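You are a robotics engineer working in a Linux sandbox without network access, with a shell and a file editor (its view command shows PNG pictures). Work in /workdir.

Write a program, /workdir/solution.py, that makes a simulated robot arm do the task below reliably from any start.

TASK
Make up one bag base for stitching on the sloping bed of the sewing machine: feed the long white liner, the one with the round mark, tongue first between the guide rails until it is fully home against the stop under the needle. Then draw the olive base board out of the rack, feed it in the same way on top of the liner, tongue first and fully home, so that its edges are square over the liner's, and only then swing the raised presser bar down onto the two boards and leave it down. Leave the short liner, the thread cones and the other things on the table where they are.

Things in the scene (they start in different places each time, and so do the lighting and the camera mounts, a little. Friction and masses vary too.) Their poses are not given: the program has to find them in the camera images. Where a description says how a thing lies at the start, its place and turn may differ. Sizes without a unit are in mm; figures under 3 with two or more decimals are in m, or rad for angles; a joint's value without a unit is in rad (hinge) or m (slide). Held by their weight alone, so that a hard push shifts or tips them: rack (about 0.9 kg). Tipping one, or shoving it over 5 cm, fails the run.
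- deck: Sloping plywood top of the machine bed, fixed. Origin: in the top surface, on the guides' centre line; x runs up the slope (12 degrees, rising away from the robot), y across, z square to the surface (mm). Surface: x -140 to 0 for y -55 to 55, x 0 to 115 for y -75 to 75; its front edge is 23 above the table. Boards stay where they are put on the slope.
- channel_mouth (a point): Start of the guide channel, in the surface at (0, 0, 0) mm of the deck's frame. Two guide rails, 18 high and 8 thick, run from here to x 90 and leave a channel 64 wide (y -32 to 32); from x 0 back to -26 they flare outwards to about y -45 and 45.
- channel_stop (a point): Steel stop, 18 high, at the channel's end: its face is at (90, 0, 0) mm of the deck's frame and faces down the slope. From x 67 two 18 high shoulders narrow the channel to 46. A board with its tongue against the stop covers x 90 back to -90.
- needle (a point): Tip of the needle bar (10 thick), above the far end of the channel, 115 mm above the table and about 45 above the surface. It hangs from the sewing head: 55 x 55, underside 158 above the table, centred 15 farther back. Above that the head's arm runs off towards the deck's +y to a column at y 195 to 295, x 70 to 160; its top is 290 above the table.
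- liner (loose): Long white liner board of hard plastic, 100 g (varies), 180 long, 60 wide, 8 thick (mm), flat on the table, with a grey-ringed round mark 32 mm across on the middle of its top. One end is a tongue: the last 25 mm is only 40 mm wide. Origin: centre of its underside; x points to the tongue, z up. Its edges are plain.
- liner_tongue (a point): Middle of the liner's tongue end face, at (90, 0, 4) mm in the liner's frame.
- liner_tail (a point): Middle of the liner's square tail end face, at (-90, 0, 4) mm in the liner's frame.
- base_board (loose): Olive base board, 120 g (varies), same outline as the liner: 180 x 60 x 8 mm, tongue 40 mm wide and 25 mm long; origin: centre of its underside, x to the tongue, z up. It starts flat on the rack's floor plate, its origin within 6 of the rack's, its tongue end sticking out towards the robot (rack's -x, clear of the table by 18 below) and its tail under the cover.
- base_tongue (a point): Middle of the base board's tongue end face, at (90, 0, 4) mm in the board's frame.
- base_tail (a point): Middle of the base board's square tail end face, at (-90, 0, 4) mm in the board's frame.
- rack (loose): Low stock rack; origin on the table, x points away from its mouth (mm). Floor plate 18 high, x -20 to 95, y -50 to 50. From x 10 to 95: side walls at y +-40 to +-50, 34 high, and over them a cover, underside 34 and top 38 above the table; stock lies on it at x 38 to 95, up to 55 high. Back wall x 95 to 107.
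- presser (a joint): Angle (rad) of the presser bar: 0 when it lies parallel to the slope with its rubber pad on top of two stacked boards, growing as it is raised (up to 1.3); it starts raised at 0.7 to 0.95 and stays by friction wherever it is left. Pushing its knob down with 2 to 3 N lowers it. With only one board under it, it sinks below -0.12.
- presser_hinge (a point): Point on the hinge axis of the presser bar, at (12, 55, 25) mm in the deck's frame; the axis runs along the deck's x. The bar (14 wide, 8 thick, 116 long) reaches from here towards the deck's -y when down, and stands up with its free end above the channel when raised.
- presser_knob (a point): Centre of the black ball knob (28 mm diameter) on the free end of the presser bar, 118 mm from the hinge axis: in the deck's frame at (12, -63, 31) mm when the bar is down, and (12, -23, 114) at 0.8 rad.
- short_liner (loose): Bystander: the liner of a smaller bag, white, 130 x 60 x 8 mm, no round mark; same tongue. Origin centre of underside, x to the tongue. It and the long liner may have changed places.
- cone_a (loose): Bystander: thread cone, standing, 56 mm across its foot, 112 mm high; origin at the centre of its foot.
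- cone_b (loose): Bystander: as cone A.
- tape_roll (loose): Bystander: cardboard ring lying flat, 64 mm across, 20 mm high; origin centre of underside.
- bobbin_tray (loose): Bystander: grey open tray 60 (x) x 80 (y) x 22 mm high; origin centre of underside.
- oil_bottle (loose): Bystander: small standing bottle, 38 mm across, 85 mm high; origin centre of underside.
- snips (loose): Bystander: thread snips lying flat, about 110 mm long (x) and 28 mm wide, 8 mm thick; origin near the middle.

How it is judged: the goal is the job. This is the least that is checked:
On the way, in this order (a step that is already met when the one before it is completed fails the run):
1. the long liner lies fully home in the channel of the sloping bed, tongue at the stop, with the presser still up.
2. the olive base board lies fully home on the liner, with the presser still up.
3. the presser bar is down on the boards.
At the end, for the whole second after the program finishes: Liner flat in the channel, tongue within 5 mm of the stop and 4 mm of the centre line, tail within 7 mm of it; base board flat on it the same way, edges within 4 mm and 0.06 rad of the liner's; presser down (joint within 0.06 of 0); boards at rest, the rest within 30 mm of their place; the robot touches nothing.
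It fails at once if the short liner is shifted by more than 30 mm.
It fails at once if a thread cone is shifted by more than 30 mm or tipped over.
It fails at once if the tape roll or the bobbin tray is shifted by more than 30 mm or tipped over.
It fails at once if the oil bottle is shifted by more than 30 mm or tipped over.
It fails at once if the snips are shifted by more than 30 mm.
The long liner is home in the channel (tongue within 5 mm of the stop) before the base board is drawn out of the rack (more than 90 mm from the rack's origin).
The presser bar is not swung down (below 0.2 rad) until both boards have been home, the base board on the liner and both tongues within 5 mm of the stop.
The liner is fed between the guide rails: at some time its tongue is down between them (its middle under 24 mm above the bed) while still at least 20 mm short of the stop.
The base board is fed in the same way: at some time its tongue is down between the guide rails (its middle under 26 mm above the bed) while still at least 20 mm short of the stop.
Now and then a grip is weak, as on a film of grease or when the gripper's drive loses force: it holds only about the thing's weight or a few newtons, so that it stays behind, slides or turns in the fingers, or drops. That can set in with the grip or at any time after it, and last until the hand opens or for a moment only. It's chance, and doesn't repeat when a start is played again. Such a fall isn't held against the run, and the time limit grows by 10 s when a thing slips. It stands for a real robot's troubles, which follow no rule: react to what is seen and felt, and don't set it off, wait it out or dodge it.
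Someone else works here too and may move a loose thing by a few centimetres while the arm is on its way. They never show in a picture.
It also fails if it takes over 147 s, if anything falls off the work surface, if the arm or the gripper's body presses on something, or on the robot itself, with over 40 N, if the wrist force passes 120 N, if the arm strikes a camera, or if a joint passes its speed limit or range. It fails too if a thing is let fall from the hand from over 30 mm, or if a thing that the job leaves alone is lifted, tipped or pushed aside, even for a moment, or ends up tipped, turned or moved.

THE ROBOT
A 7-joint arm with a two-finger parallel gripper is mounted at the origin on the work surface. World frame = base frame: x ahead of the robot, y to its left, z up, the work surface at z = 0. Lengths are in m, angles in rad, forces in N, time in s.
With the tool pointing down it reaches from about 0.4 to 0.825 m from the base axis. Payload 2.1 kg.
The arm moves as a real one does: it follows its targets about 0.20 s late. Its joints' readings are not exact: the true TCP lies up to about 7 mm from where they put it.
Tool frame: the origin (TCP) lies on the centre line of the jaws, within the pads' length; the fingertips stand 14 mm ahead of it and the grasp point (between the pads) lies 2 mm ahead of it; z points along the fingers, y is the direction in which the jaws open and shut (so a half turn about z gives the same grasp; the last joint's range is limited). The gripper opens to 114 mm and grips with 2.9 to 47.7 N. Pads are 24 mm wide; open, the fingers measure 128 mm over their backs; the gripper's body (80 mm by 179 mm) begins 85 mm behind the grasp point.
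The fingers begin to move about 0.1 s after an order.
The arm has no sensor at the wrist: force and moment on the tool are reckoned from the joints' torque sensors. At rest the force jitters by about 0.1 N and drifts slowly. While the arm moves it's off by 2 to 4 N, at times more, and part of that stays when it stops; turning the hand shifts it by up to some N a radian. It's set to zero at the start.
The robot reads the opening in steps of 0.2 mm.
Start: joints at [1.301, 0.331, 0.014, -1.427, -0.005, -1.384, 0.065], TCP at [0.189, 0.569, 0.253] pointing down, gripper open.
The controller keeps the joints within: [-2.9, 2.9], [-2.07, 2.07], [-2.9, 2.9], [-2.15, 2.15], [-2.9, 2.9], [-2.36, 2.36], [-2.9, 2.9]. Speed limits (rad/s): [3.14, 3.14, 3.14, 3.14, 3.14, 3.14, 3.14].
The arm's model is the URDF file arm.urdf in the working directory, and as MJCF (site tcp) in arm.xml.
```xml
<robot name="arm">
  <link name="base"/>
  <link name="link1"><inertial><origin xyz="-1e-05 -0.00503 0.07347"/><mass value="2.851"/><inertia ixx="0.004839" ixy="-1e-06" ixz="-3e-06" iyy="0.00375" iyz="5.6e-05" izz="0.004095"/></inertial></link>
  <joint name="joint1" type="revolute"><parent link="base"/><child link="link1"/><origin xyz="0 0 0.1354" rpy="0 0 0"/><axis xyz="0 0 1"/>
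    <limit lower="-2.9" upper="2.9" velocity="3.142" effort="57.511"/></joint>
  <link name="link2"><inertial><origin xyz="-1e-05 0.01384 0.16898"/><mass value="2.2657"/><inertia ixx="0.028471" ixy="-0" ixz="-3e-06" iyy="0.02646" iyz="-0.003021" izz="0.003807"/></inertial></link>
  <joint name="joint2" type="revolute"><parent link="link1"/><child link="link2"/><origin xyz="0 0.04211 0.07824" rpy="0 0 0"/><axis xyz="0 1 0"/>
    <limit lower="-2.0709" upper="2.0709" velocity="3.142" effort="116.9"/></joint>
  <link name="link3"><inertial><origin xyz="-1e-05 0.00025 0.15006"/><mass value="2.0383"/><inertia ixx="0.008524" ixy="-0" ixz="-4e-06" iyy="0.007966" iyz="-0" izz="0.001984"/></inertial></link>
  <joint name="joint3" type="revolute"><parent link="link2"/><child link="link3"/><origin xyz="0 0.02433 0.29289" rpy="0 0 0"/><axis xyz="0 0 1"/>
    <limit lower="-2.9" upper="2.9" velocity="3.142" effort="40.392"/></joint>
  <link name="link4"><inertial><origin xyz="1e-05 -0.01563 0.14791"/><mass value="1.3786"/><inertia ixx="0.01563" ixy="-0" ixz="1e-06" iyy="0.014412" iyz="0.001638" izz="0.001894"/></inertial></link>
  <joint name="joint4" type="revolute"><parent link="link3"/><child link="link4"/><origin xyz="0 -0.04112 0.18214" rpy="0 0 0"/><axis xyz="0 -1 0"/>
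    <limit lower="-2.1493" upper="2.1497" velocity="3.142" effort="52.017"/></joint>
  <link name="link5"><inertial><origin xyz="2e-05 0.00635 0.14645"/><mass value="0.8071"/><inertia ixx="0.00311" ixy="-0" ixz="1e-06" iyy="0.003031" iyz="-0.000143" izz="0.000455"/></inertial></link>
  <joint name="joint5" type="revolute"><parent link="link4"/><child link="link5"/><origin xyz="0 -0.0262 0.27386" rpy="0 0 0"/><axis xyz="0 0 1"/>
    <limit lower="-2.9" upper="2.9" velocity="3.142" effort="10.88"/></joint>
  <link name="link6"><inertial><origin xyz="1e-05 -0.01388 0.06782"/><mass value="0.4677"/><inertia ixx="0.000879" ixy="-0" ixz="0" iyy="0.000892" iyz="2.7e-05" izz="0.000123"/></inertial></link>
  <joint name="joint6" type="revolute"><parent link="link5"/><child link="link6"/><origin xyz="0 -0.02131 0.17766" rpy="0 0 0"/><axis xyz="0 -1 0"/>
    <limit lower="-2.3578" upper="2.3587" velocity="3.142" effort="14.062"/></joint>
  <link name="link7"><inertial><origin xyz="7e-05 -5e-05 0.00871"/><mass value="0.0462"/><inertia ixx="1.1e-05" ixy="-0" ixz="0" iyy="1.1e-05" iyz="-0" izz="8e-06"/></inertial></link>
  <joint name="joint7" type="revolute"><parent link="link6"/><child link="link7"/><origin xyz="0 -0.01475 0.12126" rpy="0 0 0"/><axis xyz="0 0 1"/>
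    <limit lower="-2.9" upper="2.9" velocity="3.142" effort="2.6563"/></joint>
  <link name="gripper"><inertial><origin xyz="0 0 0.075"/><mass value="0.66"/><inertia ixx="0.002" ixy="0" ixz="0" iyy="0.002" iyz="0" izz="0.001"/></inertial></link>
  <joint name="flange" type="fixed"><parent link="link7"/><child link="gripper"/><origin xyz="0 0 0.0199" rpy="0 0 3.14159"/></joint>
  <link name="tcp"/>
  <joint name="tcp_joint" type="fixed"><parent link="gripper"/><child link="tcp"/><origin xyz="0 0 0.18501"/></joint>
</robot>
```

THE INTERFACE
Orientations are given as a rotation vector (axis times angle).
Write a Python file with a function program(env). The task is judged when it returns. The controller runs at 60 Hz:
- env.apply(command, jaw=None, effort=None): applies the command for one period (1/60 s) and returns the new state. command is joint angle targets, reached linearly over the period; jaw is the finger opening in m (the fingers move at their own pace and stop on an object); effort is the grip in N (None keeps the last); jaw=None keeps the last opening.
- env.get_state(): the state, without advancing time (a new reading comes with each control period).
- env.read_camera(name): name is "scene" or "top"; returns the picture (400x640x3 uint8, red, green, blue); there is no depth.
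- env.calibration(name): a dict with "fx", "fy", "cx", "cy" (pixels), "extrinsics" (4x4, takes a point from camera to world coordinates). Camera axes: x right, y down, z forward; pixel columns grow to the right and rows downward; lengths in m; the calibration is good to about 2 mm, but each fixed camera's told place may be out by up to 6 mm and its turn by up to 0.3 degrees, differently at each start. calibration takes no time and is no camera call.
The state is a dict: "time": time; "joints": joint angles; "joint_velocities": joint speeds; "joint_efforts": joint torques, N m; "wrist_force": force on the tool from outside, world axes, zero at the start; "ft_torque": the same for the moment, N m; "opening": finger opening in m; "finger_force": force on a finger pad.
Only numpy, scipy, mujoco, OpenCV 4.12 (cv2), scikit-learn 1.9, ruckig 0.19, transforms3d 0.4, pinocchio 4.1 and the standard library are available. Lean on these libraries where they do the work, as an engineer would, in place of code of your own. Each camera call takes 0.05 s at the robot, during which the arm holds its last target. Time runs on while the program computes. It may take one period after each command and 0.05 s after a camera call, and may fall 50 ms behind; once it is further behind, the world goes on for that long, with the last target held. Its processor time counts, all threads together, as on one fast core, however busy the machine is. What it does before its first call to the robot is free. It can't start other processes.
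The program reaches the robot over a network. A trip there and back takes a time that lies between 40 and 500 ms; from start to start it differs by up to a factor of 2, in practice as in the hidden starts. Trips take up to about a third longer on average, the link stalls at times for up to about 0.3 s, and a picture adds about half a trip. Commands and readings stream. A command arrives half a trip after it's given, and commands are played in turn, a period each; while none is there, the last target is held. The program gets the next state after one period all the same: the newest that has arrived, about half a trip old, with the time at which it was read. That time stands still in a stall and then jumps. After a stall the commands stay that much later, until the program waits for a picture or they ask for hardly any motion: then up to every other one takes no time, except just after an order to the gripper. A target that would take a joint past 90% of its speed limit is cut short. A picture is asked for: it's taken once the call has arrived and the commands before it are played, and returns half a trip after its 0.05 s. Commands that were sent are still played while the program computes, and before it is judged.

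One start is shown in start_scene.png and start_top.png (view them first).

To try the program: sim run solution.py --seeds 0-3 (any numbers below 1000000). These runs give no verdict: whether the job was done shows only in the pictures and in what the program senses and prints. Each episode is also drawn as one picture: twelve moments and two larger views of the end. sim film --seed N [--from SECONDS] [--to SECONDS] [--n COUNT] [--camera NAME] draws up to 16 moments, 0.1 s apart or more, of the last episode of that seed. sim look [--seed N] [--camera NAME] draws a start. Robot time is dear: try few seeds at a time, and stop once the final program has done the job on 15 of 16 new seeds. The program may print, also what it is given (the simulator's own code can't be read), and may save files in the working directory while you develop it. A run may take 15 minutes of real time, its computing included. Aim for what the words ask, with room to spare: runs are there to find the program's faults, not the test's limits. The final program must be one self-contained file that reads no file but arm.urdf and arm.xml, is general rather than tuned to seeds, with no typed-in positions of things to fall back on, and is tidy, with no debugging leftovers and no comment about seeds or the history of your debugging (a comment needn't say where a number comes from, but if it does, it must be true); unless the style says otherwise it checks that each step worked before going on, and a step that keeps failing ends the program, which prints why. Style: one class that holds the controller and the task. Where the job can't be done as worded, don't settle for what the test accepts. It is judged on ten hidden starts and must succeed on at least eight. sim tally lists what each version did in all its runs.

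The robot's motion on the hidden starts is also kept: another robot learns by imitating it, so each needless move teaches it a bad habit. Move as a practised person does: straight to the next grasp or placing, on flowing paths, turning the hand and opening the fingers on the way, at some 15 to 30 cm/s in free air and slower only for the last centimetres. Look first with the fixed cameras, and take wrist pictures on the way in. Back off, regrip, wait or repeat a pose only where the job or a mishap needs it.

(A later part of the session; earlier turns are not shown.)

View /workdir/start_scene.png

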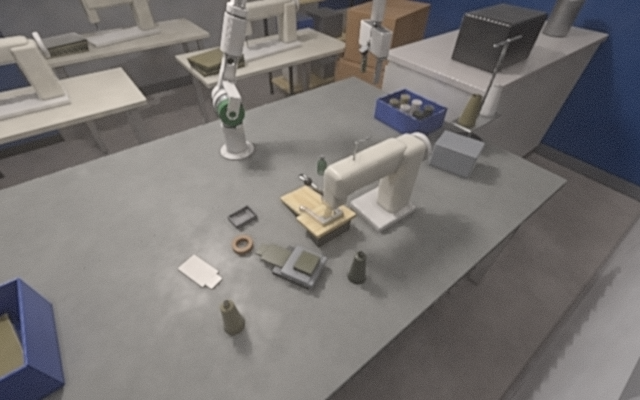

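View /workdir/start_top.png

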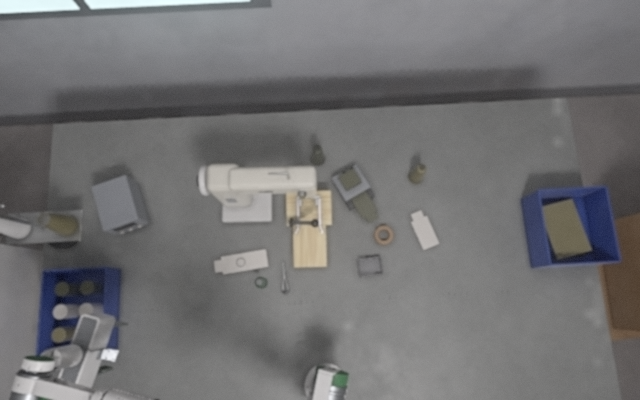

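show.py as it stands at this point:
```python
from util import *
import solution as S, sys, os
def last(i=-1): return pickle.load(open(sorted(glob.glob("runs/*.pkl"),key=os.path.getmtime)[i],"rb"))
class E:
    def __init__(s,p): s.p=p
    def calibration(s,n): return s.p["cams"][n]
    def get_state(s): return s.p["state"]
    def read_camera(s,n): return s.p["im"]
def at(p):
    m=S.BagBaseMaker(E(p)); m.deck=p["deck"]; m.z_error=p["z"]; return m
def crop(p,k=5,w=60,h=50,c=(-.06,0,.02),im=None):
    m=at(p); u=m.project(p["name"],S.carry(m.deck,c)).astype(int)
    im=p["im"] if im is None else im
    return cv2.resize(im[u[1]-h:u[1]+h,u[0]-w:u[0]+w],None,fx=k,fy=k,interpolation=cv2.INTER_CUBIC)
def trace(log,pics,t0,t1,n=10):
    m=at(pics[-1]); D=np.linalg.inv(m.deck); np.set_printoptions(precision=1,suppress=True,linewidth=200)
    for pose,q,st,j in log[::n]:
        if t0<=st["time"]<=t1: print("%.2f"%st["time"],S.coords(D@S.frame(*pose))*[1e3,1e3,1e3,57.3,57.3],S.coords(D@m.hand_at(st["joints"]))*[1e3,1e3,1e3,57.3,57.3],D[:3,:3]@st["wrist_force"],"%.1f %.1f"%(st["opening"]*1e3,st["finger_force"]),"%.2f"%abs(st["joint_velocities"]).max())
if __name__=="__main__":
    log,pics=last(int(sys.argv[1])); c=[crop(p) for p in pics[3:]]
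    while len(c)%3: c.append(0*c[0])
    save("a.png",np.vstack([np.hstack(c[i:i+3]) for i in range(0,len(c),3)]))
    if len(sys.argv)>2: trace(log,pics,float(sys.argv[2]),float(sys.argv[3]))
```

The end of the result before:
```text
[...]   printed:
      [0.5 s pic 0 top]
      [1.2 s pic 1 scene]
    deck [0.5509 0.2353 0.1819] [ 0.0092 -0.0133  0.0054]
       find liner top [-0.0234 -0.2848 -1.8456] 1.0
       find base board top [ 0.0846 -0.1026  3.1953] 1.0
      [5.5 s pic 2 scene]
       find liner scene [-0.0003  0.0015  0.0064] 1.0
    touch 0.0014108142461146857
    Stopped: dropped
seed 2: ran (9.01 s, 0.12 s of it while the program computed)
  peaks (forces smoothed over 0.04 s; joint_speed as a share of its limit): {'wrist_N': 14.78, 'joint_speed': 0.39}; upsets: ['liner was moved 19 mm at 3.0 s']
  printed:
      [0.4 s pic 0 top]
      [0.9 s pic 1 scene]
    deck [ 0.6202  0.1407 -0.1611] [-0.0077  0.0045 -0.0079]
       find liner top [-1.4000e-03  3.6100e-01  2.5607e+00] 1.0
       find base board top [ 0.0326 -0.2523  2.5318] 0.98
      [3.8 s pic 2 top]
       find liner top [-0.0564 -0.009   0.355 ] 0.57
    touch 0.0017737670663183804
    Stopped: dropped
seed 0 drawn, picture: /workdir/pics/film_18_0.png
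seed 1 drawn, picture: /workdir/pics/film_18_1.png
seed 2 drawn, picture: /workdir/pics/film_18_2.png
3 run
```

```bash
cd /workdir; python3 - <<'E'
from show import *
import glob
ims=[]
for i in(-3,-2,-1):
    log,pics=last(i); print(i,len(pics))
    if len(pics)>5:
        ims+=[crop(p) for p in pics[3:]]; trace(log,pics,13,17); trace(log,pics,26,36,12); trace(log,pics,40,43)
    else:
        trace(log,pics,log[-1][2]["time"]-3.5,50,15)
        p=pics[2]; m=at(p); v=m.look(p["name"]); o=p["im"].copy(); cs,_=cv2.findContours(v.hidden.astype(np.uint8),1,1); cv2.drawContours(o,cs,-1,(0,0,255))
        u=m.project(p["name"],m.hand_at(p["state"]["joints"])[:3,3]).astype(int); ims.append(cv2.resize(o[u[1]-50:u[1]+50,u[0]-60:u[0]+60],None,fx=5,fy=5,interpolation=cv2.INTER_CUBIC))
while len(ims)%4: ims.append(0*ims[0])
save("a.png",np.vstack([np.hstack(ims[i:i+4]) for i in range(0,len(ims),4)]))
E
```

View /workdir/pics/a.png

View /workdir/pics/film_18_1.png

```text
-3 3
3.88 [-36.8 176.7  81.8 155.8  11. ] [-37.7 177.4  84.1 155.6  10.9] [-1.3  1.2  1.7] 88.1 0.0 0.03
4.16 [-10.2 180.7  44.7 167.3  11.7] [-37.3 176.9  82.8 155.6  10.9] [-0.6  0.8  1.9] 88.1 0.0 0.00
4.40 [  6.4 183.9  -3.2 176.3  12. ] [-37.  176.5  82.2 155.8  11. ] [0.6 1.4 2.4] 88.1 0.0 0.08
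4.66 [ -0.3 183.9 -35.1 176.3  12. ] [-21.8 180.6  58.7 163.3  11.7] [-1.4  0.2  1.2] 88.1 0.0 1.09
4.92 [ -2.7 183.9 -46.2 176.3  12. ] [  4.1 182.6   8.1 174.3  11.9] [-0.3  0.4  0.9] 88.1 0.0 0.34
5.10 [ -3.2 183.9 -48.8 176.3  12. ] [  4.4 184.9 -17.4 176.   11.8] [-0.2  0.2 -0.1] 88.1 0.0 0.11
5.40 [ -3.6 183.9 -50.7 176.3  12. ] [ -1.  184.2 -37.4 176.4  12. ] [-0.9  0.9  2.2] 88.1 0.0 0.10
5.67 [ -4.  183.9 -52.7 176.3  12. ] [ -3.  184.2 -46.5 176.4  12. ] [-0.7  0.8  1.7] 88.1 0.0 0.03
5.89 [ -4.5 183.9 -54.6 176.3  12. ] [ -3.4 184.2 -48.9 176.4  12. ] [-0.5  0.6  2.4] 88.1 0.0 0.02
6.12 [ -5.2 183.9 -58.1 176.3  12. ] [ -3.8 184.2 -50.6 176.4  12. ] [-0.5  1.3  2.7] 88.1 0.1 0.01
6.42 [ -3.8 183.9 -51.4 176.3  12. ] [ -3.8 184.2 -50.8 176.4  12. ] [-0.7 -0.9 10.3] 88.1 4.2 0.00
6.66 [ -3.8 183.9 -51.4 176.3  12. ] [ -3.8 184.3 -50.8 176.5  12. ] [-1.6 -2.1 15.3] 87.9 6.5 0.00
6.91 [ -3.8 183.9 -51.4 176.3  12. ] [ -3.7 184.2 -50.9 176.5  11.9] [-0.3 -0.9 14.2] 87.9 6.3 0.00
7.11 [ -3.8 183.9 -51.4 176.3  12. ] [ -3.3 185.  -50.9 176.   11.9] [ 0.3  1.  10.4] 70.2 4.8 0.08
-2 3
6.29 [-106.8 -440.5   -9.5 -115.4    5.2] [ -86.3 -440.7   88.7 -115.7    5.3] [-3.5  6.6  2.7] 88.1 0.0 0.22
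6.52 [-109.5 -440.5  -22.5 -115.4    5.2] [ -92.6 -441.3   48.7 -115.5    5.2] [-1.3  5.1  1.5] 88.1 0.0 0.40
6.79 [-110.2 -440.5  -25.7 -115.4    5.2] [-102.6 -441.3    2.7 -115.4    5.2] [-1.4  5.5  0.9] 88.1 0.0 0.26
7.03 [-110.6 -440.5  -27.7 -115.4    5.2] [-107.7 -440.8  -17.  -115.4    5.2] [-0.5  5.   1.6] 88.1 0.0 0.11
7.29 [-111.  -440.5  -29.6 -115.4    5.2] [-109.6 -440.6  -24.3 -115.4    5.2] [-2.3  4.9  1.9] 88.1 0.0 0.03
7.52 [-111.5 -440.5  -31.6 -115.4    5.2] [-110.1 -440.5  -26.3 -115.4    5.2] [-2.7  5.2  2.4] 88.1 0.0 0.02
7.77 [-111.9 -440.5  -33.5 -115.4    5.2] [-110.6 -440.5  -28.3 -115.4    5.2] [-1.5  5.3  4.1] 88.1 1.0 0.01
8.03 [-110.8 -440.5  -28.7 -115.4    5.2] [-110.8 -440.7  -28.4 -115.2    5.2] [-1.1  5.9 11.7] 88.1 4.7 0.00
8.28 [-110.8 -440.5  -28.7 -115.4    5.2] [-110.8 -440.8  -28.5 -115.     5.2] [-2.3  8.  20.1] 87.9 8.5 0.01
8.54 [-110.8 -440.5  -28.7 -115.4    5.2] [-110.8 -440.7  -28.4 -115.1    5.2] [-0.9  6.2 14.1] 87.9 5.8 0.04
8.74 [-110.8 -440.5  -28.7 -115.4    5.2] [-110.1 -440.9  -28.6 -115.4    5.3] [-0.1  5.1 11.1] 66.8 4.7 0.00
9.03 [-109.6 -440.5  -22.6 -115.4    5.2] [-110.1 -440.9  -28.6 -115.3    5.2] [-0.3  4.8 10.5] 59.8 14.0 0.03
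9.29 [ -98.6 -440.5   28.8 -115.4    5.2] [-110.1 -440.9  -28.6 -115.2    5.2] [-0.2  5.  10.6] 60.0 4.9 0.00
9.55 [ -91.8 -429.7   86.3 -112.6    4.7] [-110.1 -440.8  -28.5 -115.2    5.2] [-0.4  4.5  6.4] 60.0 2.7 0.04
-1 8
13.13 [-116.7   -1.3   21.3   -0.    -6.7] [-165.8    0.1   52.2    0.   -14. ] [ 2.5 -3.  -1.2] 59.7 39.8 0.20
13.28 [-104.5   -1.3   16.1   -0.    -4.7] [-159.8   -2.5   43.2   -0.4  -13.4] [ 2.2 -5.  -2.1] 59.7 39.8 0.18
13.46 [-92.2  -1.3  10.9  -0.   -2.8] [-149.8   -1.7   35.6   -0.   -11.9] [ 0.5 -3.1 -1.3] 59.7 39.8 0.24
13.62 [-80.2  -1.3   5.8  -0.   -0.9] [-137.8   -1.5   30.    -0.    -9.9] [ 2.7 -4.5 -2.3] 59.7 39.8 0.24
13.78 [-73.5  -1.3   3.5  -0.   -0. ] [-126.5   -1.5   25.4   -0.    -8.2] [ 2.7 -3.  -1.6] 59.7 39.8 0.24
13.96 [-71.2  -1.3   3.3  -0.   -0. ] [-113.    -1.5   19.6    0.1   -6. ] [ 0.4 -3.1 -0.4] 59.7 39.8 0.25
14.12 [-69.   -1.3   3.3  -0.    0. ] [-100.7   -1.4   14.3    0.2   -4.1] [ 1.9 -2.6 -1.2] 59.7 39.8 0.26
14.29 [-66.9  -1.3   3.2  -0.   -0. ] [-88.5  -1.    9.2   0.1  -2.2] [ 1.8 -3.2 -1.2] 59.7 39.8 0.25
14.43 [-64.7  -1.3   3.1  -0.    0. ] [-79.7  -0.9   5.5   0.1  -0.8] [ 2.5 -3.5 -1.2] 59.7 39.9 0.15
14.59 [-62.5  -1.3   3.1  -0.    0. ] [-76.1  -1.    3.1   0.2  -0.3] [ 1.7 -2.3 -0.8] 59.7 39.9 0.03
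14.78 [-60.4  -1.3   3.   -0.    0. ] [-72.7  -0.8   2.6   0.1  -0.2] [ 1.6 -1.2 -1.7] 59.7 39.9 0.04
14.97 [-59.6  -1.3   3.   -0.    0. ] [-71.7  -0.8   2.3   0.1  -0.3] [-2.  -0.4 -0.6] 59.7 39.9 0.03
15.10 [-69.2  -0.2   3.   -0.    0. ] [-71.7  -0.8   1.9   0.1  -0.5] [-3.6 -0.2  0.2] 59.7 39.9 0.02
15.22 [-70.7   0.    3.   -0.    0. ] [-71.6  -0.8   1.5   0.1  -0.7] [-5.  -0.3  1. ] 59.7 39.9 0.03
15.46 [-70.7   0.    3.   -0.    0. ] [-71.6  -0.9   0.6   0.1  -1. ] [-7.6 -0.1  1.4] 59.7 39.9 0.03
15.59 [-70.7   0.    3.   -0.    0. ] [-71.6  -0.9   0.1   0.1  -1.2] [-8.8 -0.3  1.7] 59.7 39.9 0.02
15.77 [-70.7   0.    3.1  -0.    0. ] [-71.6  -0.8  -0.1   0.1  -1.2] [-8.  -0.2  1.3] 59.7 39.9 0.05
15.95 [-70.7  -0.   10.   -0.   -0. ] [-71.6  -0.5   0.8  -0.1  -0.6] [-2.6 -1.4 -0.7] 59.7 39.9 0.04
16.12 [-71.7   0.   33.3  -0.   -1.7] [-66.6  -1.    1.9  -0.5   0.3] [ 3.2 -2.4 -0.6] 66.0 0.0 0.03
16.30 [-74.5  -0.1  62.9  -0.1  -6.6] [-67.7  -2.1   3.1  -0.4   0.2] [ 3.4 -3.5 -0.4] 75.8 0.0 0.02
16.40 [-78.9  -6.   86.1  -4.  -11. ] [-68.6  -1.4   3.3  -0.3   0.1] [ 3.  -4.  -0.3] 80.6 0.0 0.02
16.58 [-84.9 -26.5  92.5 -17.6 -11.4] [-70.   -0.5   5.8  -0.1   0. ] [ 4.2 -3.3 -1.5] 87.9 0.0 0.07
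16.77 [-88.1 -51.4  93.2 -34.1 -10. ] [-74.4  -1.2  17.6  -0.   -0.9] [ 3.7 -3.5 -3. ] 88.1 0.0 0.48
16.94 [-87.1 -76.4  93.  -50.3  -7.7] [-75.9   1.3  42.1   0.3  -3.8] [ 3.3 -3.4 -2.9] 88.1 0.0 0.90
26.44 [-94.3   0.   36.6   0.   -2.2] [-100.1   -0.1   41.4    0.    -3. ] [ 3.  -4.5  0. ] 59.7 39.6 0.00
26.62 [-79.4  -0.   20.5   0.   -0.3] [-100.     0.1   41.3    0.    -3. ] [ 2.9 -4.7 -0.2] 59.7 39.6 0.00
26.77 [-68.6   0.   11.1   0.   -0. ] [-100.     0.1   41.3    0.    -3. ] [ 2.9 -4.7 -0.2] 59.7 39.6 0.00
26.92 [-52.9  -0.   10.4   0.   -0. ] [-99.9   0.1  41.2   0.   -3. ] [ 2.8 -4.8 -0.2] 59.7 39.6 0.02
27.25 [-45.5   0.    8.7   0.   -0. ] [-88.4   0.8  30.6   0.1  -1.3] [ 2.7 -2.6 -0.9] 59.7 39.6 0.17
27.41 [-45.4   0.    8.5  -0.   -0. ] [-82.    0.5  22.8   0.1  -0.6] [ 3.5 -2.5 -0.6] 59.7 39.6 0.14
27.57 [-45.4   0.    8.5  -0.   -0. ] [-79.1  -0.6  15.9   0.   -0.4] [ 2.4 -2.7  0.5] 59.7 39.6 0.12
27.81 [-52.9   0.    8.7  -0.   -0.1] [-63.4  -0.2  10.7   0.   -0.1] [ 1.3 -4.2 -0.8] 59.7 39.6 0.19
28.04 [-82.8  -0.    9.3   0.   -1.8] [-48.5  -0.4   9.4  -0.    0. ] [ 2.1 -3.2 -0.5] 59.7 39.6 0.08
28.24 [-114.7   -0.    10.4    0.    -6.5] [-45.3  -0.4   8.8  -0.1   0.1] [ 2.  -3.5 -0.5] 71.1 0.0 0.01
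28.36 [-146.7   -0.    11.6    0.   -12.1] [-45.2  -0.2   8.7  -0.    0. ] [ 2.3 -3.5 -0.1] 75.7 0.0 0.00
28.42 [-177.     0.    12.9   -0.   -17.7] [-45.3  -0.2   8.6  -0.    0. ] [ 2.3 -3.3 -0.1] 75.8 0.0 0.00
28.78 [-185.7    0.    13.3   -0.   -19.3] [-64.5  -0.7   8.4  -0.1  -0.7] [ 4.8 -2.5 -0.1] 76.0 0.0 0.21
29.03 [-185.7    0.    13.3   -0.   -19.3] [-98.2   0.8   9.7   0.1  -4. ] [ 4.5 -3.6 -0.5] 76.0 0.0 0.22
29.24 [-182.8   -0.    13.1    0.   -18.7] [-125.1    0.3   11.4    0.    -8.2] [ 5.1 -3.6 -1.5] 76.0 0.0 0.39
29.39 [-168.4    0.    12.5    0.   -16. ] [-149.8    0.2   12.2    0.1  -12.4] [ 3.6 -3.5 -2. ] 76.0 0.0 0.41
29.65 [-152.4    0.    11.9   -0.   -13.1] [-180.     1.    12.9    0.2  -17.9] [ 4.5 -3.5 -3.1] 76.0 0.0 0.17
29.81 [-136.4    0.    11.2    0.   -10.4] [-184.5    0.7   13.2    0.1  -18.9] [ 4.4 -2.1 -2.1] 65.6 0.0 0.04
30.04 [-120.4    0.    10.6    0.    -7.6] [-185.1    0.2   13.2    0.   -19.1] [ 4.2 -2.4 -1.6] 41.0 0.0 0.00
30.15 [-107.5    0.    10.1   -0.    -5.4] [-182.3    0.1   12.4    0.   -18.6] [ 3.  -2.1 -1. ] 40.1 0.0 0.11
30.38 [-104.     0.    10.     0.    -4.8] [-166.7   -0.2   12.1   -0.   -15.9] [ 2.4 -2.5 -2.7] 40.0 0.2 0.11
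30.59 [-101.4    0.     9.9   -0.    -4.3] [-150.1   -0.5   12.    -0.   -12.9] [ 1.9 -2.8 -1. ] 40.0 0.2 0.21
30.82 [-98.8   0.    9.8   0.   -3.9] [-131.6   -0.2   11.1   -0.    -9.6] [ 2.  -3.   0.9] 40.0 0.3 0.22
31.05 [-96.2  -0.    9.7  -0.   -3.5] [-114.5   -0.    10.4    0.    -6.6] [ 2.  -3.7 -0.5] 40.0 0.4 0.17
31.23 [-93.6   0.    9.6  -0.   -3. ] [-107.4    0.3   10.     0.    -5.3] [ 2.  -2.6 -0.9] 40.0 0.5 0.08
31.37 [-91.    0.    9.5  -0.   -2.6] [-104.5    0.3    9.9    0.    -4.8] [ 1.9 -2.7 -0.8] 40.0 0.4 0.04
31.64 [-88.4  -0.    9.4  -0.   -2.2] [-102.6    0.2    9.7    0.1   -4.4] [-1.9 -1.4  2.5] 40.0 2.3 0.02
31.82 [-94.    0.    9.6  -0.   -3.1] [-102.4    0.2    9.5    0.1   -4.3] [-4.4 -0.9  5.6] 40.0 3.7 0.02
32.04 [-107.9   -0.    10.1    0.    -5.4] [-102.2    0.2    9.4    0.2   -4.2] [-7.2 -0.7  9.3] 40.0 5.4 0.01
32.23 [-108.6   -0.    10.1   -0.    -5.5] [-102.     0.2    9.2    0.3   -4. ] [-10.2  -0.8  12.7] 40.0 6.9 0.01
32.44 [-108.6   -0.    10.1   -0.    -5.5] [-101.8    0.1    9.1    0.4   -3.9] [-13.2  -0.5  16.5] 40.0 8.5 0.02
32.65 [-104.1   -0.     9.    -0.    -4.8] [-101.8    0.2    9.1    0.5   -3.8] [-12.3  -1.4  15.9] 40.0 8.1 0.03
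32.84 [-89.2   0.    5.3  -0.   -2.4] [-103.1    0.6    9.7    0.2   -4.2] [ 2.9 -3.4  0.2] 40.0 0.0 0.14
33.01 [-77.1  -0.    2.3  -0.   -0.4] [-107.     0.3   10.7    0.1   -5.1] [ 3.8 -3.3  0.4] 46.4 0.0 0.05
33.25 [-76.   -0.    2.    0.   -0.2] [-108.3   -0.    10.4    0.    -5.4] [ 4.2 -3.   0.3] 74.3 0.0 0.01
33.36 [-76.   -0.    2.    0.   -0.2] [-108.3   -0.1   10.2   -0.    -5.4] [ 4.4 -2.9  0.4] 75.8 0.0 0.01
33.57 [-76.   -0.    2.    0.   -0.2] [-100.     0.1    8.2   -0.    -4.1] [ 2.1 -3.3 -0.7] 76.0 0.0 0.19
33.84 [-76.   -0.    2.    0.   -0.2] [-80.4   0.5   4.2  -0.   -1.1] [ 3.  -3.5  0.5] 76.0 0.0 0.16
34.03 [-76.   -0.    2.    0.   -0.2] [-75.9   0.3   2.7  -0.   -0.3] [ 2.3 -4.1  0.4] 76.0 0.0 0.04
34.19 [-76.   -0.    2.    0.   -0.2] [-75.7   0.2   2.3  -0.   -0.2] [ 2.5 -3.8  0.6] 76.0 0.0 0.01
34.39 [-76.   -0.    2.    0.   -0.2] [-75.9   0.1   2.1   0.   -0.2] [ 2.9 -3.8  0.5] 76.0 0.0 0.00
34.62 [-76.   -0.    2.    0.   -0.2] [-76.    0.    2.1   0.   -0.2] [ 3.  -3.8  0.7] 70.9 0.0 0.00
34.83 [-76.   -0.    2.    0.   -0.2] [-76.    0.    2.1   0.   -0.2] [ 3.  -3.8  0.8] 69.7 0.0 0.00
35.04 [-76.   -0.    2.    0.   -0.2] [-76.    0.    2.    0.   -0.2] [ 3.1 -3.7  0.8] 68.9 0.0 0.00
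35.23 [-76.   -0.    2.    0.   -0.2] [-76.    0.    2.1   0.   -0.2] [ 3.1 -3.8  0.7] 67.5 0.0 0.00
35.38 [-76.   -0.    2.    0.   -0.2] [-76.    0.    2.    0.   -0.2] [ 3.1 -3.9  0.8] 66.3 0.0 0.00
35.59 [-76.   -0.    2.    0.   -0.2] [-76.   -0.2   2.   -0.4  -0.2] [ 2.9 -4.3  0.9] 64.8 0.1 0.06
35.83 [-76.   -0.    2.    0.   -0.2] [-75.8  -1.    2.   -0.6  -0.2] [ 2.4 -4.   0.8] 63.2 0.1 0.01
40.01 [ 12.  -39.4 105.1  -0.    0. ] [ 11.9  -3.3 150.3  -0.   -0. ] [ 2.8 -1.9  0.5] 10.0 0.0 0.01
40.17 [ 12.  -48.3  91.1   0.    0. ] [ 14.4  -2.6 147.6   0.    0.2] [ 3.  -1.9  1.1] 10.0 0.0 0.12
40.24 [ 12.  -55.3  76.   -0.    0. ] [ 14.3  -4.3 143.4   0.1   0.2] [ 3.8 -3.3  0.9] 10.0 0.0 0.13
40.49 [ 12.  -60.1  61.   -0.    0. ] [ 12.7 -19.7 126.3   0.    0.1] [ 3.3 -1.9  0.8] 10.0 0.0 0.16
40.62 [ 12.  -61.7  52.9  -0.    0. ] [ 12.6 -28.9 118.    0.4   0. ] [ 3.4 -2.1  3.6] 10.0 1.4 0.32
40.82 [ 12.  -62.4  47.9  -0.    0. ] [ 12.6 -44.6 102.2  -0.1   0. ] [ 2.6 -2.6  2.9] 10.0 1.1 0.19
40.97 [ 12.  -62.9  43.8   0.    0. ] [ 12.6 -53.8  89.5  -0.2   0.1] [ 2.7 -3.8  3.7] 10.0 1.1 0.19
41.14 [ 12. -63.  43.  -0.   0.] [ 12.6 -58.3  73.4  -0.1   0.1] [ 4.8 -4.4  2.9] 10.0 0.8 0.21
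41.28 [ 12. -63.  43.  -0.   0.] [ 11.9 -57.7  61.5  -0.3  -0. ] [ 4.2 -3.8  2.5] 10.0 0.6 0.14
41.47 [ 12. -63.  43.   0.   0.] [ 11.8 -59.2  52.7  -0.1  -0. ] [ 4.  -3.2  2.1] 10.0 0.6 0.08
41.62 [ 12.  -63.   50.5   0.    0. ] [ 11.9 -59.7  47.6   0.1  -0. ] [ 3.2 -2.9  1.9] 10.0 0.6 0.06
41.80 [ 10.4 -63.   74.7   0.    0. ] [ 11.9 -60.2  44.    0.1  -0. ] [ 3.1 -2.4  1.9] 10.0 0.6 0.02
41.96 [-15.1 -63.   96.4   0.   -0. ] [ 11.9 -60.4  43.2   0.2  -0. ] [ 3.5 -2.6  2.1] 10.0 0.6 0.01
42.12 [-50.9 -63.  111.9   0.   -0. ] [ 11.9 -60.5  43.    0.2  -0. ] [ 3.3 -1.4  1.4] 10.0 0.7 0.03
42.26 [-58. -63. 115.   0.  -0.] [ 11.6 -61.   43.3   0.5  -0. ] [ 4.5 -1.4 -0.3] 10.0 0.3 0.11
42.51 [-58. -63. 115.   0.  -0.] [  7.7 -66.3  68.7  -0.1  -0.2] [ 4.2 -3.2 -1.2] 10.0 0.0 0.29
```

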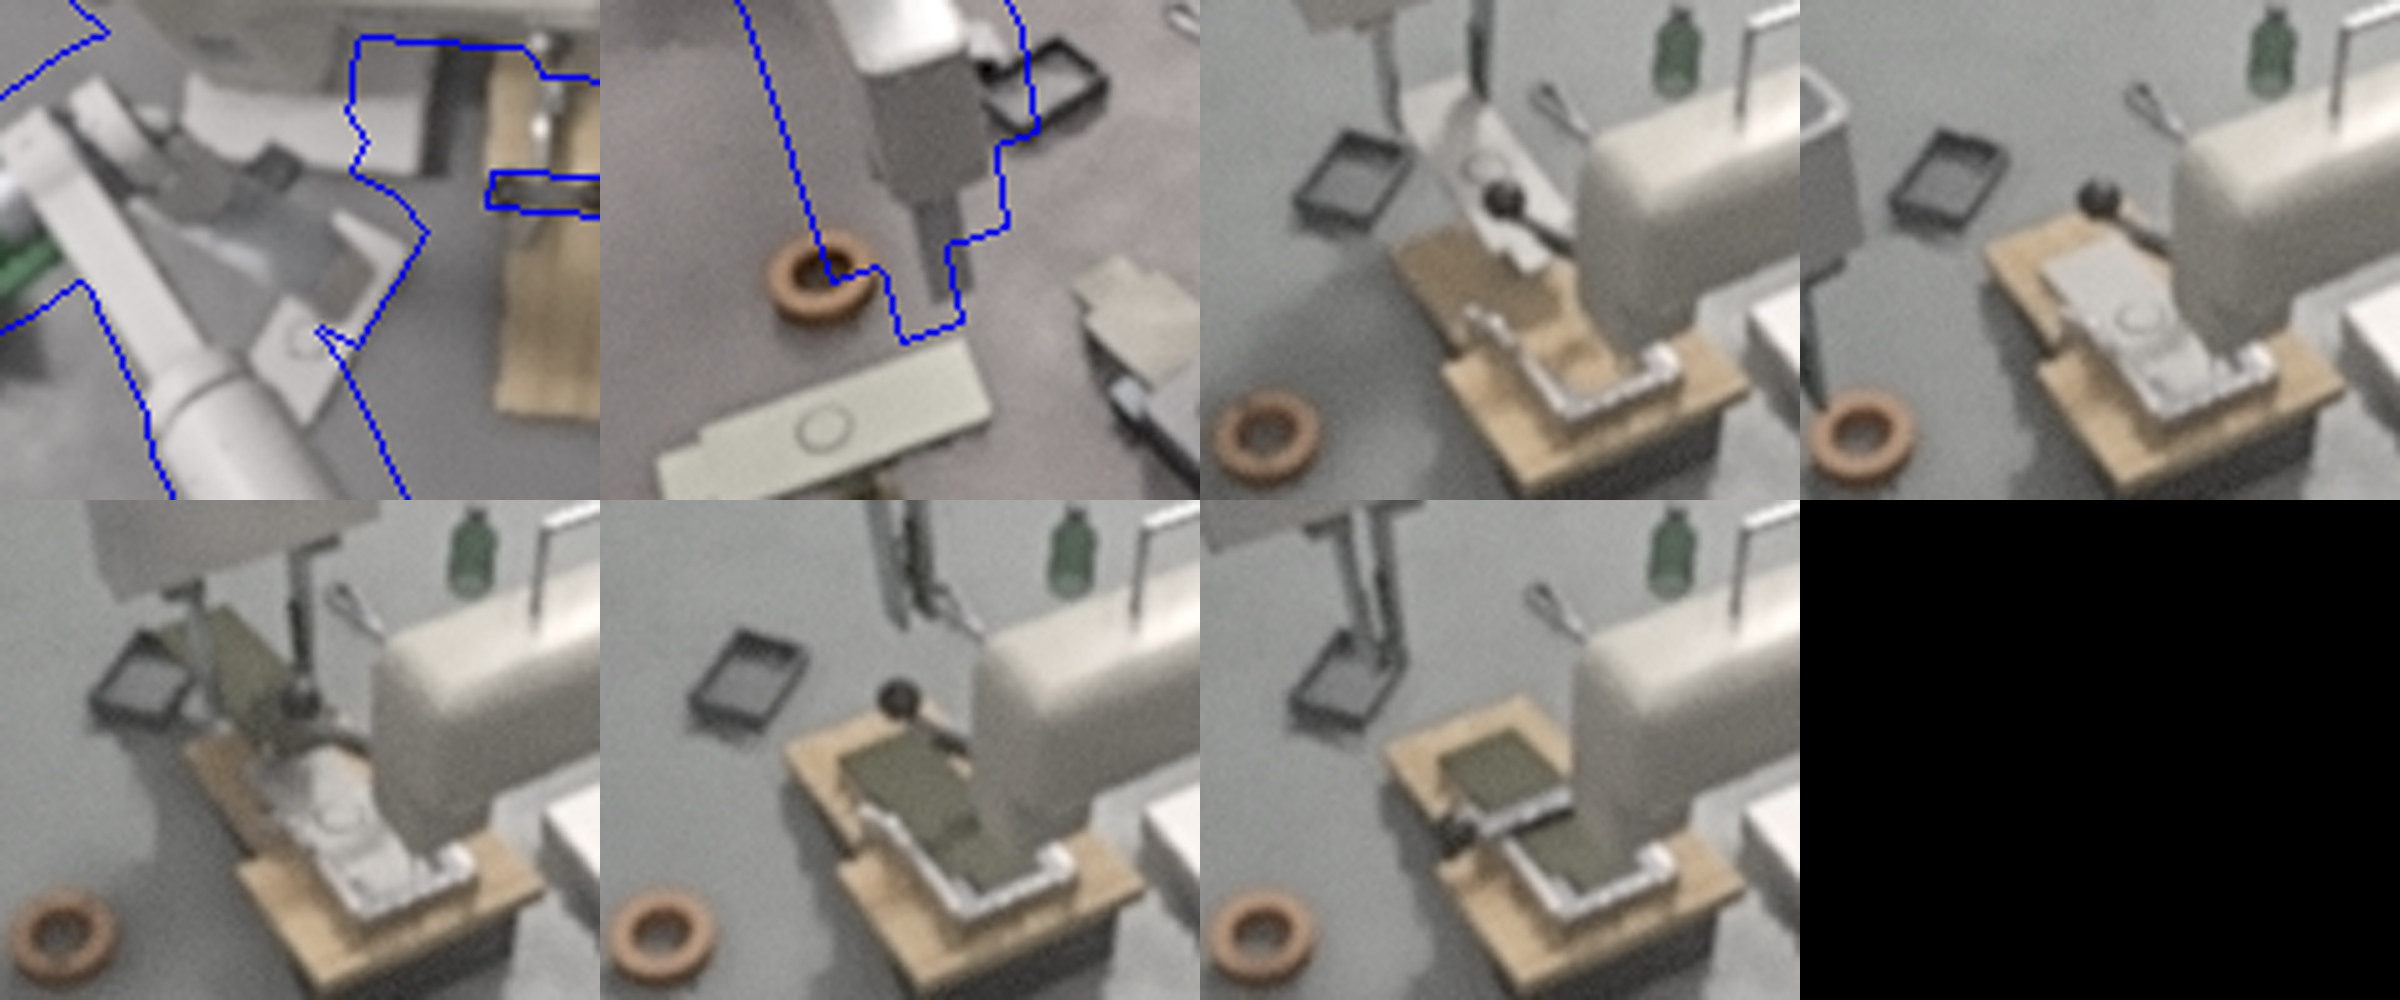

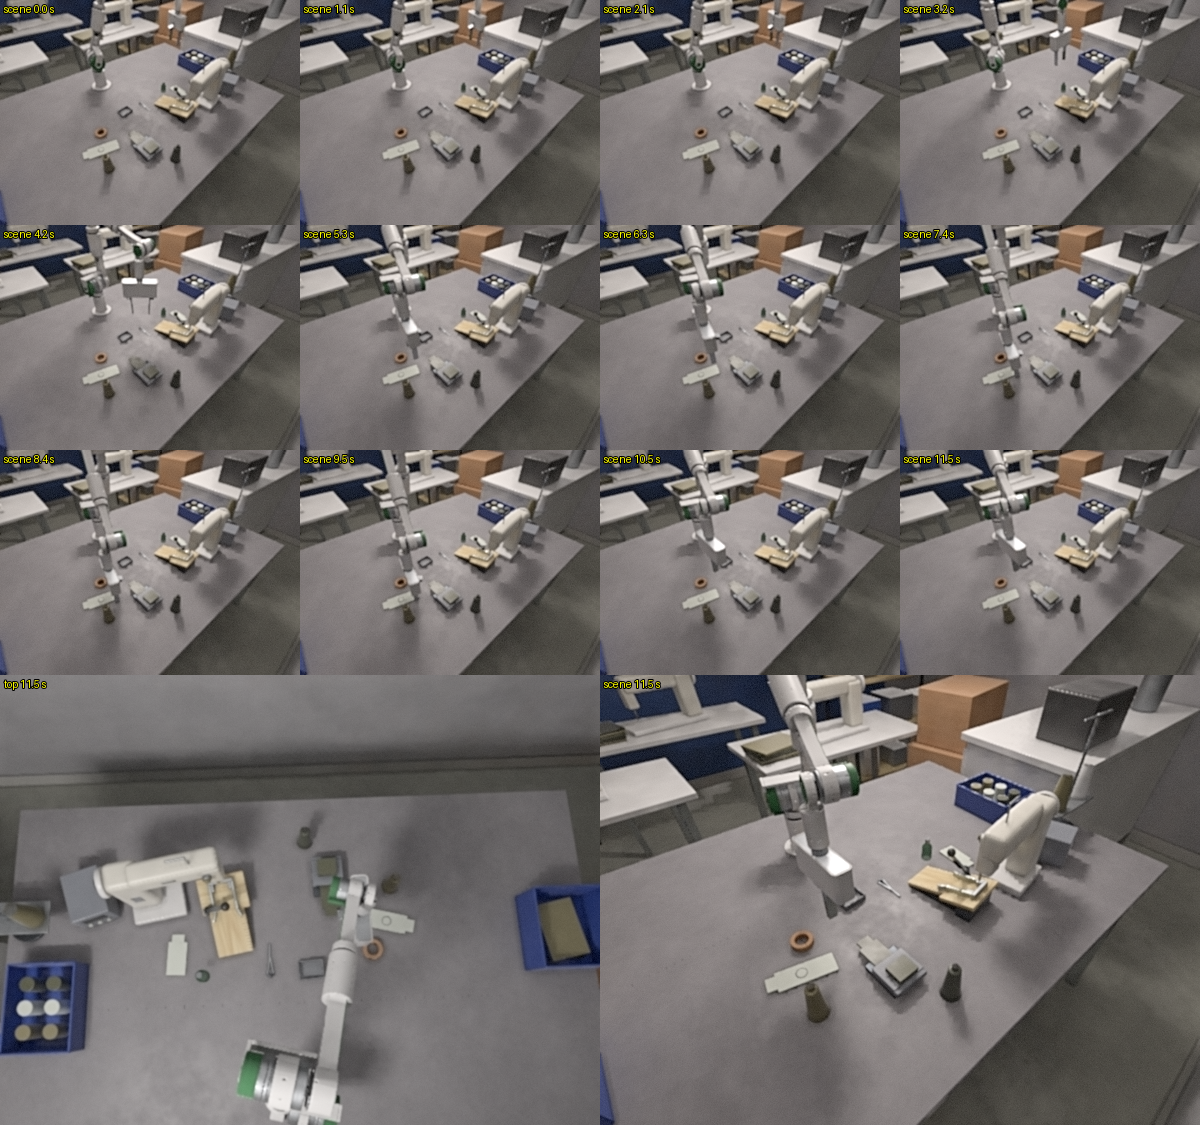

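```bash
cd /workdir; python3 - <<'E'
from show import *
log,pics=last(-2)
print([(round(st["time"],2),round(st["opening"]*1e3,1),round(st["finger_force"],1)) for _,_,st,_ in log[-75::2]])
log,pics=last(-1)
ims=[]
for i,g in ((3,-.064),(4,None),(5,.016),(6,None),(7,None),(1,None)):
    p=dict(pics[i]); p["cams"]=pics[4]["cams"]; p["deck"]=pics[4]["deck"]; m=at(p); hand=m.hand_at(p["state"]["joints"])
    o=cv2.resize(p["im"],None,fx=8,fy=8,interpolation=cv2.INTER_CUBIC)
    def dr(P,c):
        for u in m.project("scene",P): cv2.circle(o,tuple((u*8+4).astype(int)),1,c,-1)
    sh=m.edge[0][::2]+[0,0,.008]
    dr(S.carry(hand@S.frame(-g,0,-.001) if g else m.deck@S.frame(z=.008*(i>4)),sh),(0,0,255))
    dr(S.carry(m.deck,S.outline(S.DECK)[0][::2]),(0,160,0))
    dr(S.carry(m.deck,[[x,y,.018] for x in np.arange(0,.09,.006) for y in(-.036,.036)]),(255,0,0))
    dr(S.carry(hand,[[x,y*p["state"]["opening"]/2,z] for x in(-.012,.012) for y in(-1,1) for z in np.arange(0,.09,.01)]),(255,255,0))
    u=(m.project("scene",S.carry(m.deck,[-.05,0,.03]))*8).astype(int); ims.append(o[u[1]-380:u[1]+300,u[0]-300:u[0]+340])
save("a.png",np.vstack([np.hstack(ims[:3]),np.hstack(ims[3:])]))
E
```

View /workdir/pics/a.png

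```text
[(8.5, 87.9, 7.1), (8.56, 87.4, 4.7), (8.59, 85.2, 5.1), (8.62, 81.6, 5.0), (8.63, 80.8, 4.4), (8.64, 79.7, 4.7), (8.68, 75.7, 4.9), (8.71, 71.2, 4.7), (8.74, 66.8, 4.7), (8.81, 59.7, 40.4), (8.84, 59.7, 40.2), (8.88, 59.7, 40.2), (8.91, 59.7, 40.2), (8.94, 59.7, 40.2), (8.97, 59.7, 40.2), (9.01, 59.8, 21.4), (9.04, 60.0, 9.9), (9.07, 60.0, 6.9), (9.11, 60.0, 6.0), (9.13, 60.0, 5.6), (9.17, 60.0, 5.3), (9.2, 60.0, 5.2), (9.23, 60.0, 5.0), (9.29, 60.0, 4.9), (9.32, 60.0, 4.9), (9.36, 60.0, 4.8), (9.38, 60.0, 4.8), (9.4, 60.0, 4.8), (9.43, 60.0, 4.8), (9.47, 60.0, 4.6), (9.5, 60.0, 4.1), (9.57, 60.0, 2.1), (9.6, 60.0, 0.7), (9.63, 60.2, 0.7), (9.65, 60.2, 0.9), (9.68, 60.2, 1.3), (9.72, 59.5, 0.4), (9.75, 50.7, 0.0)]
```

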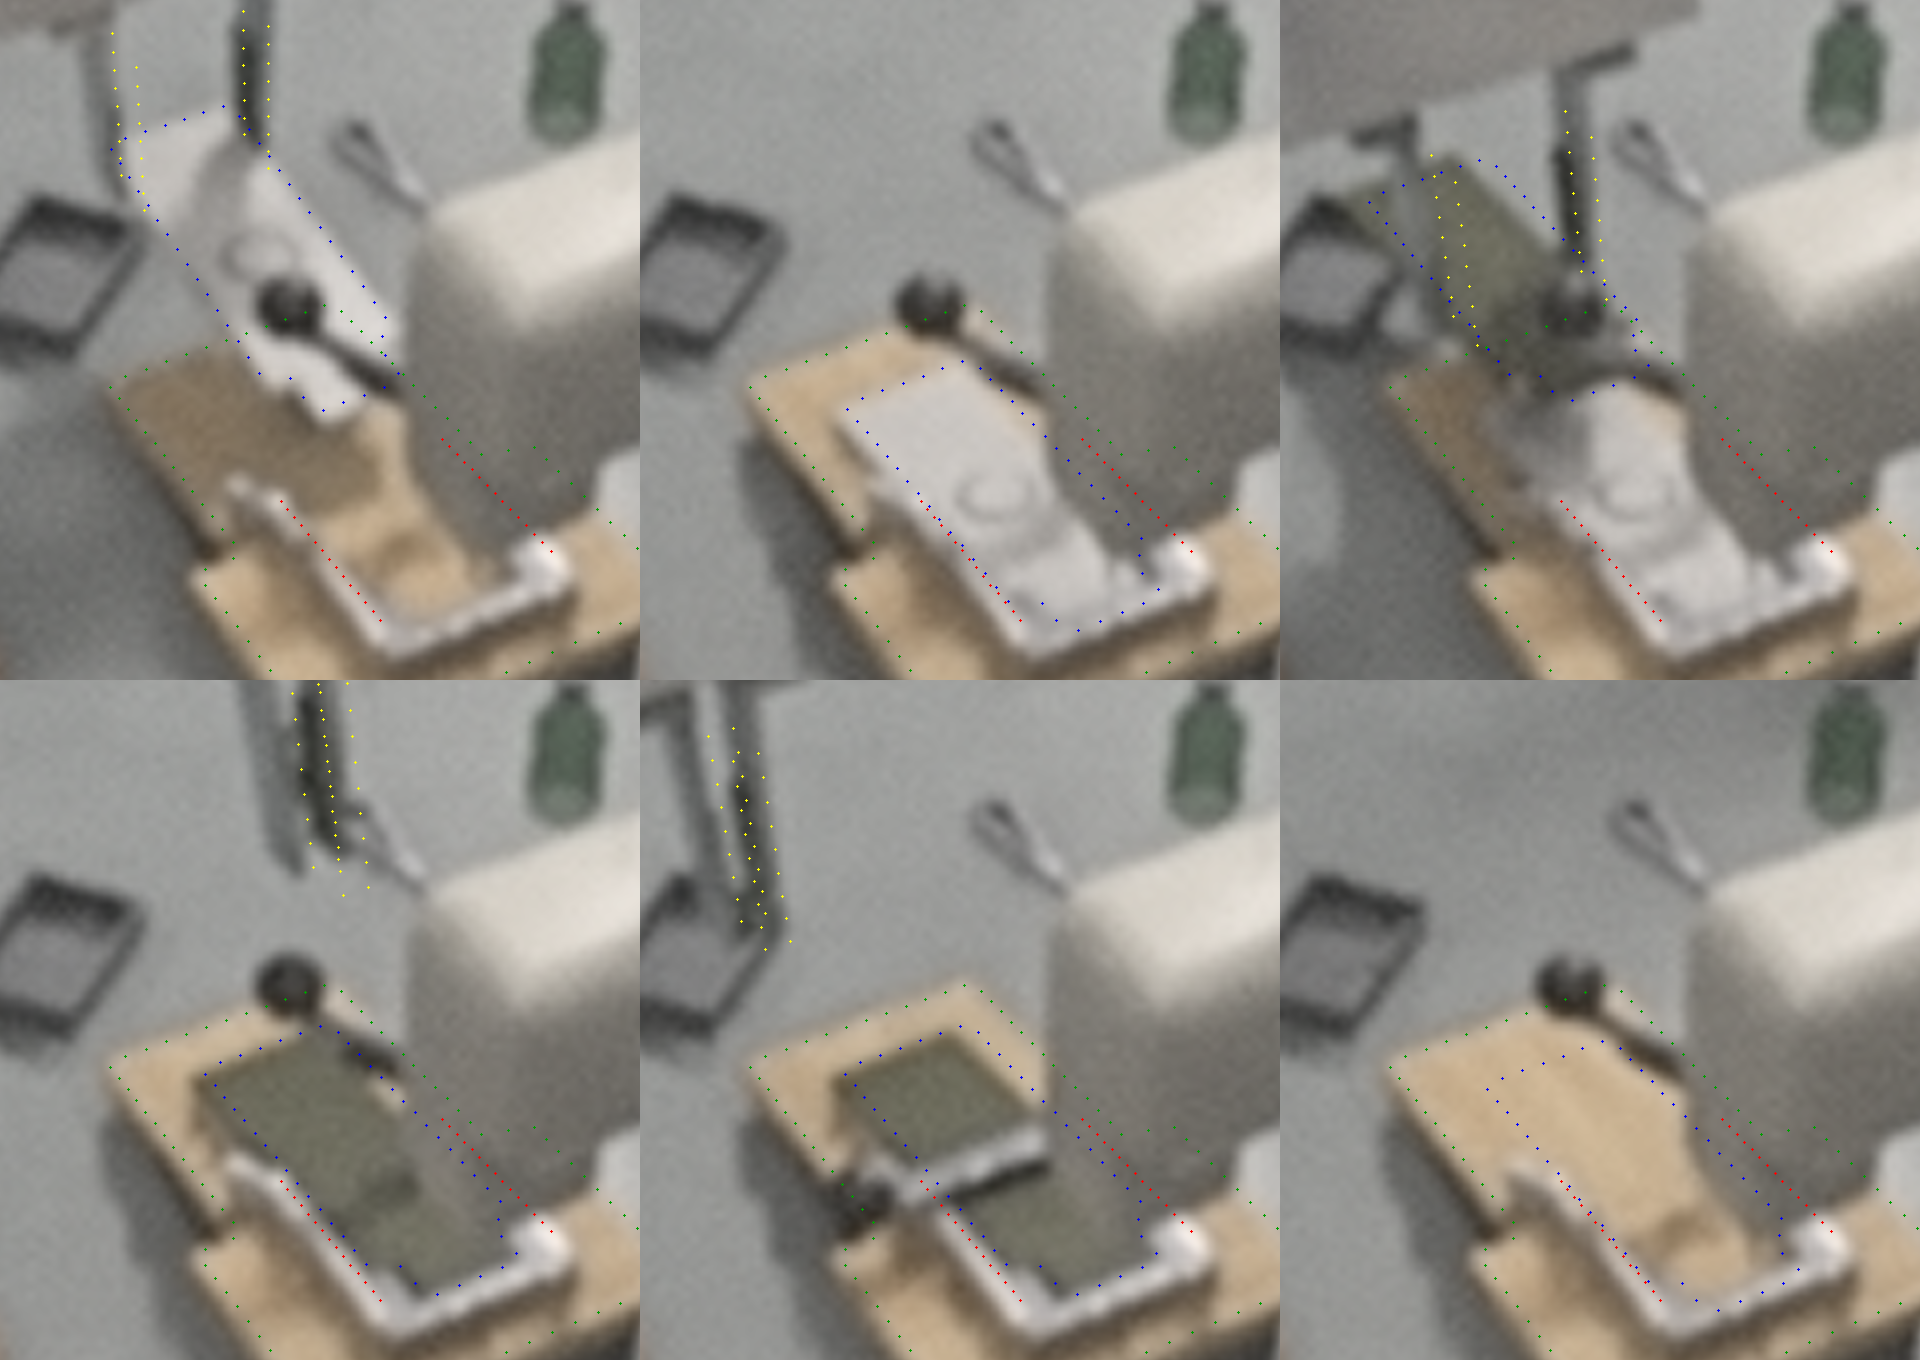

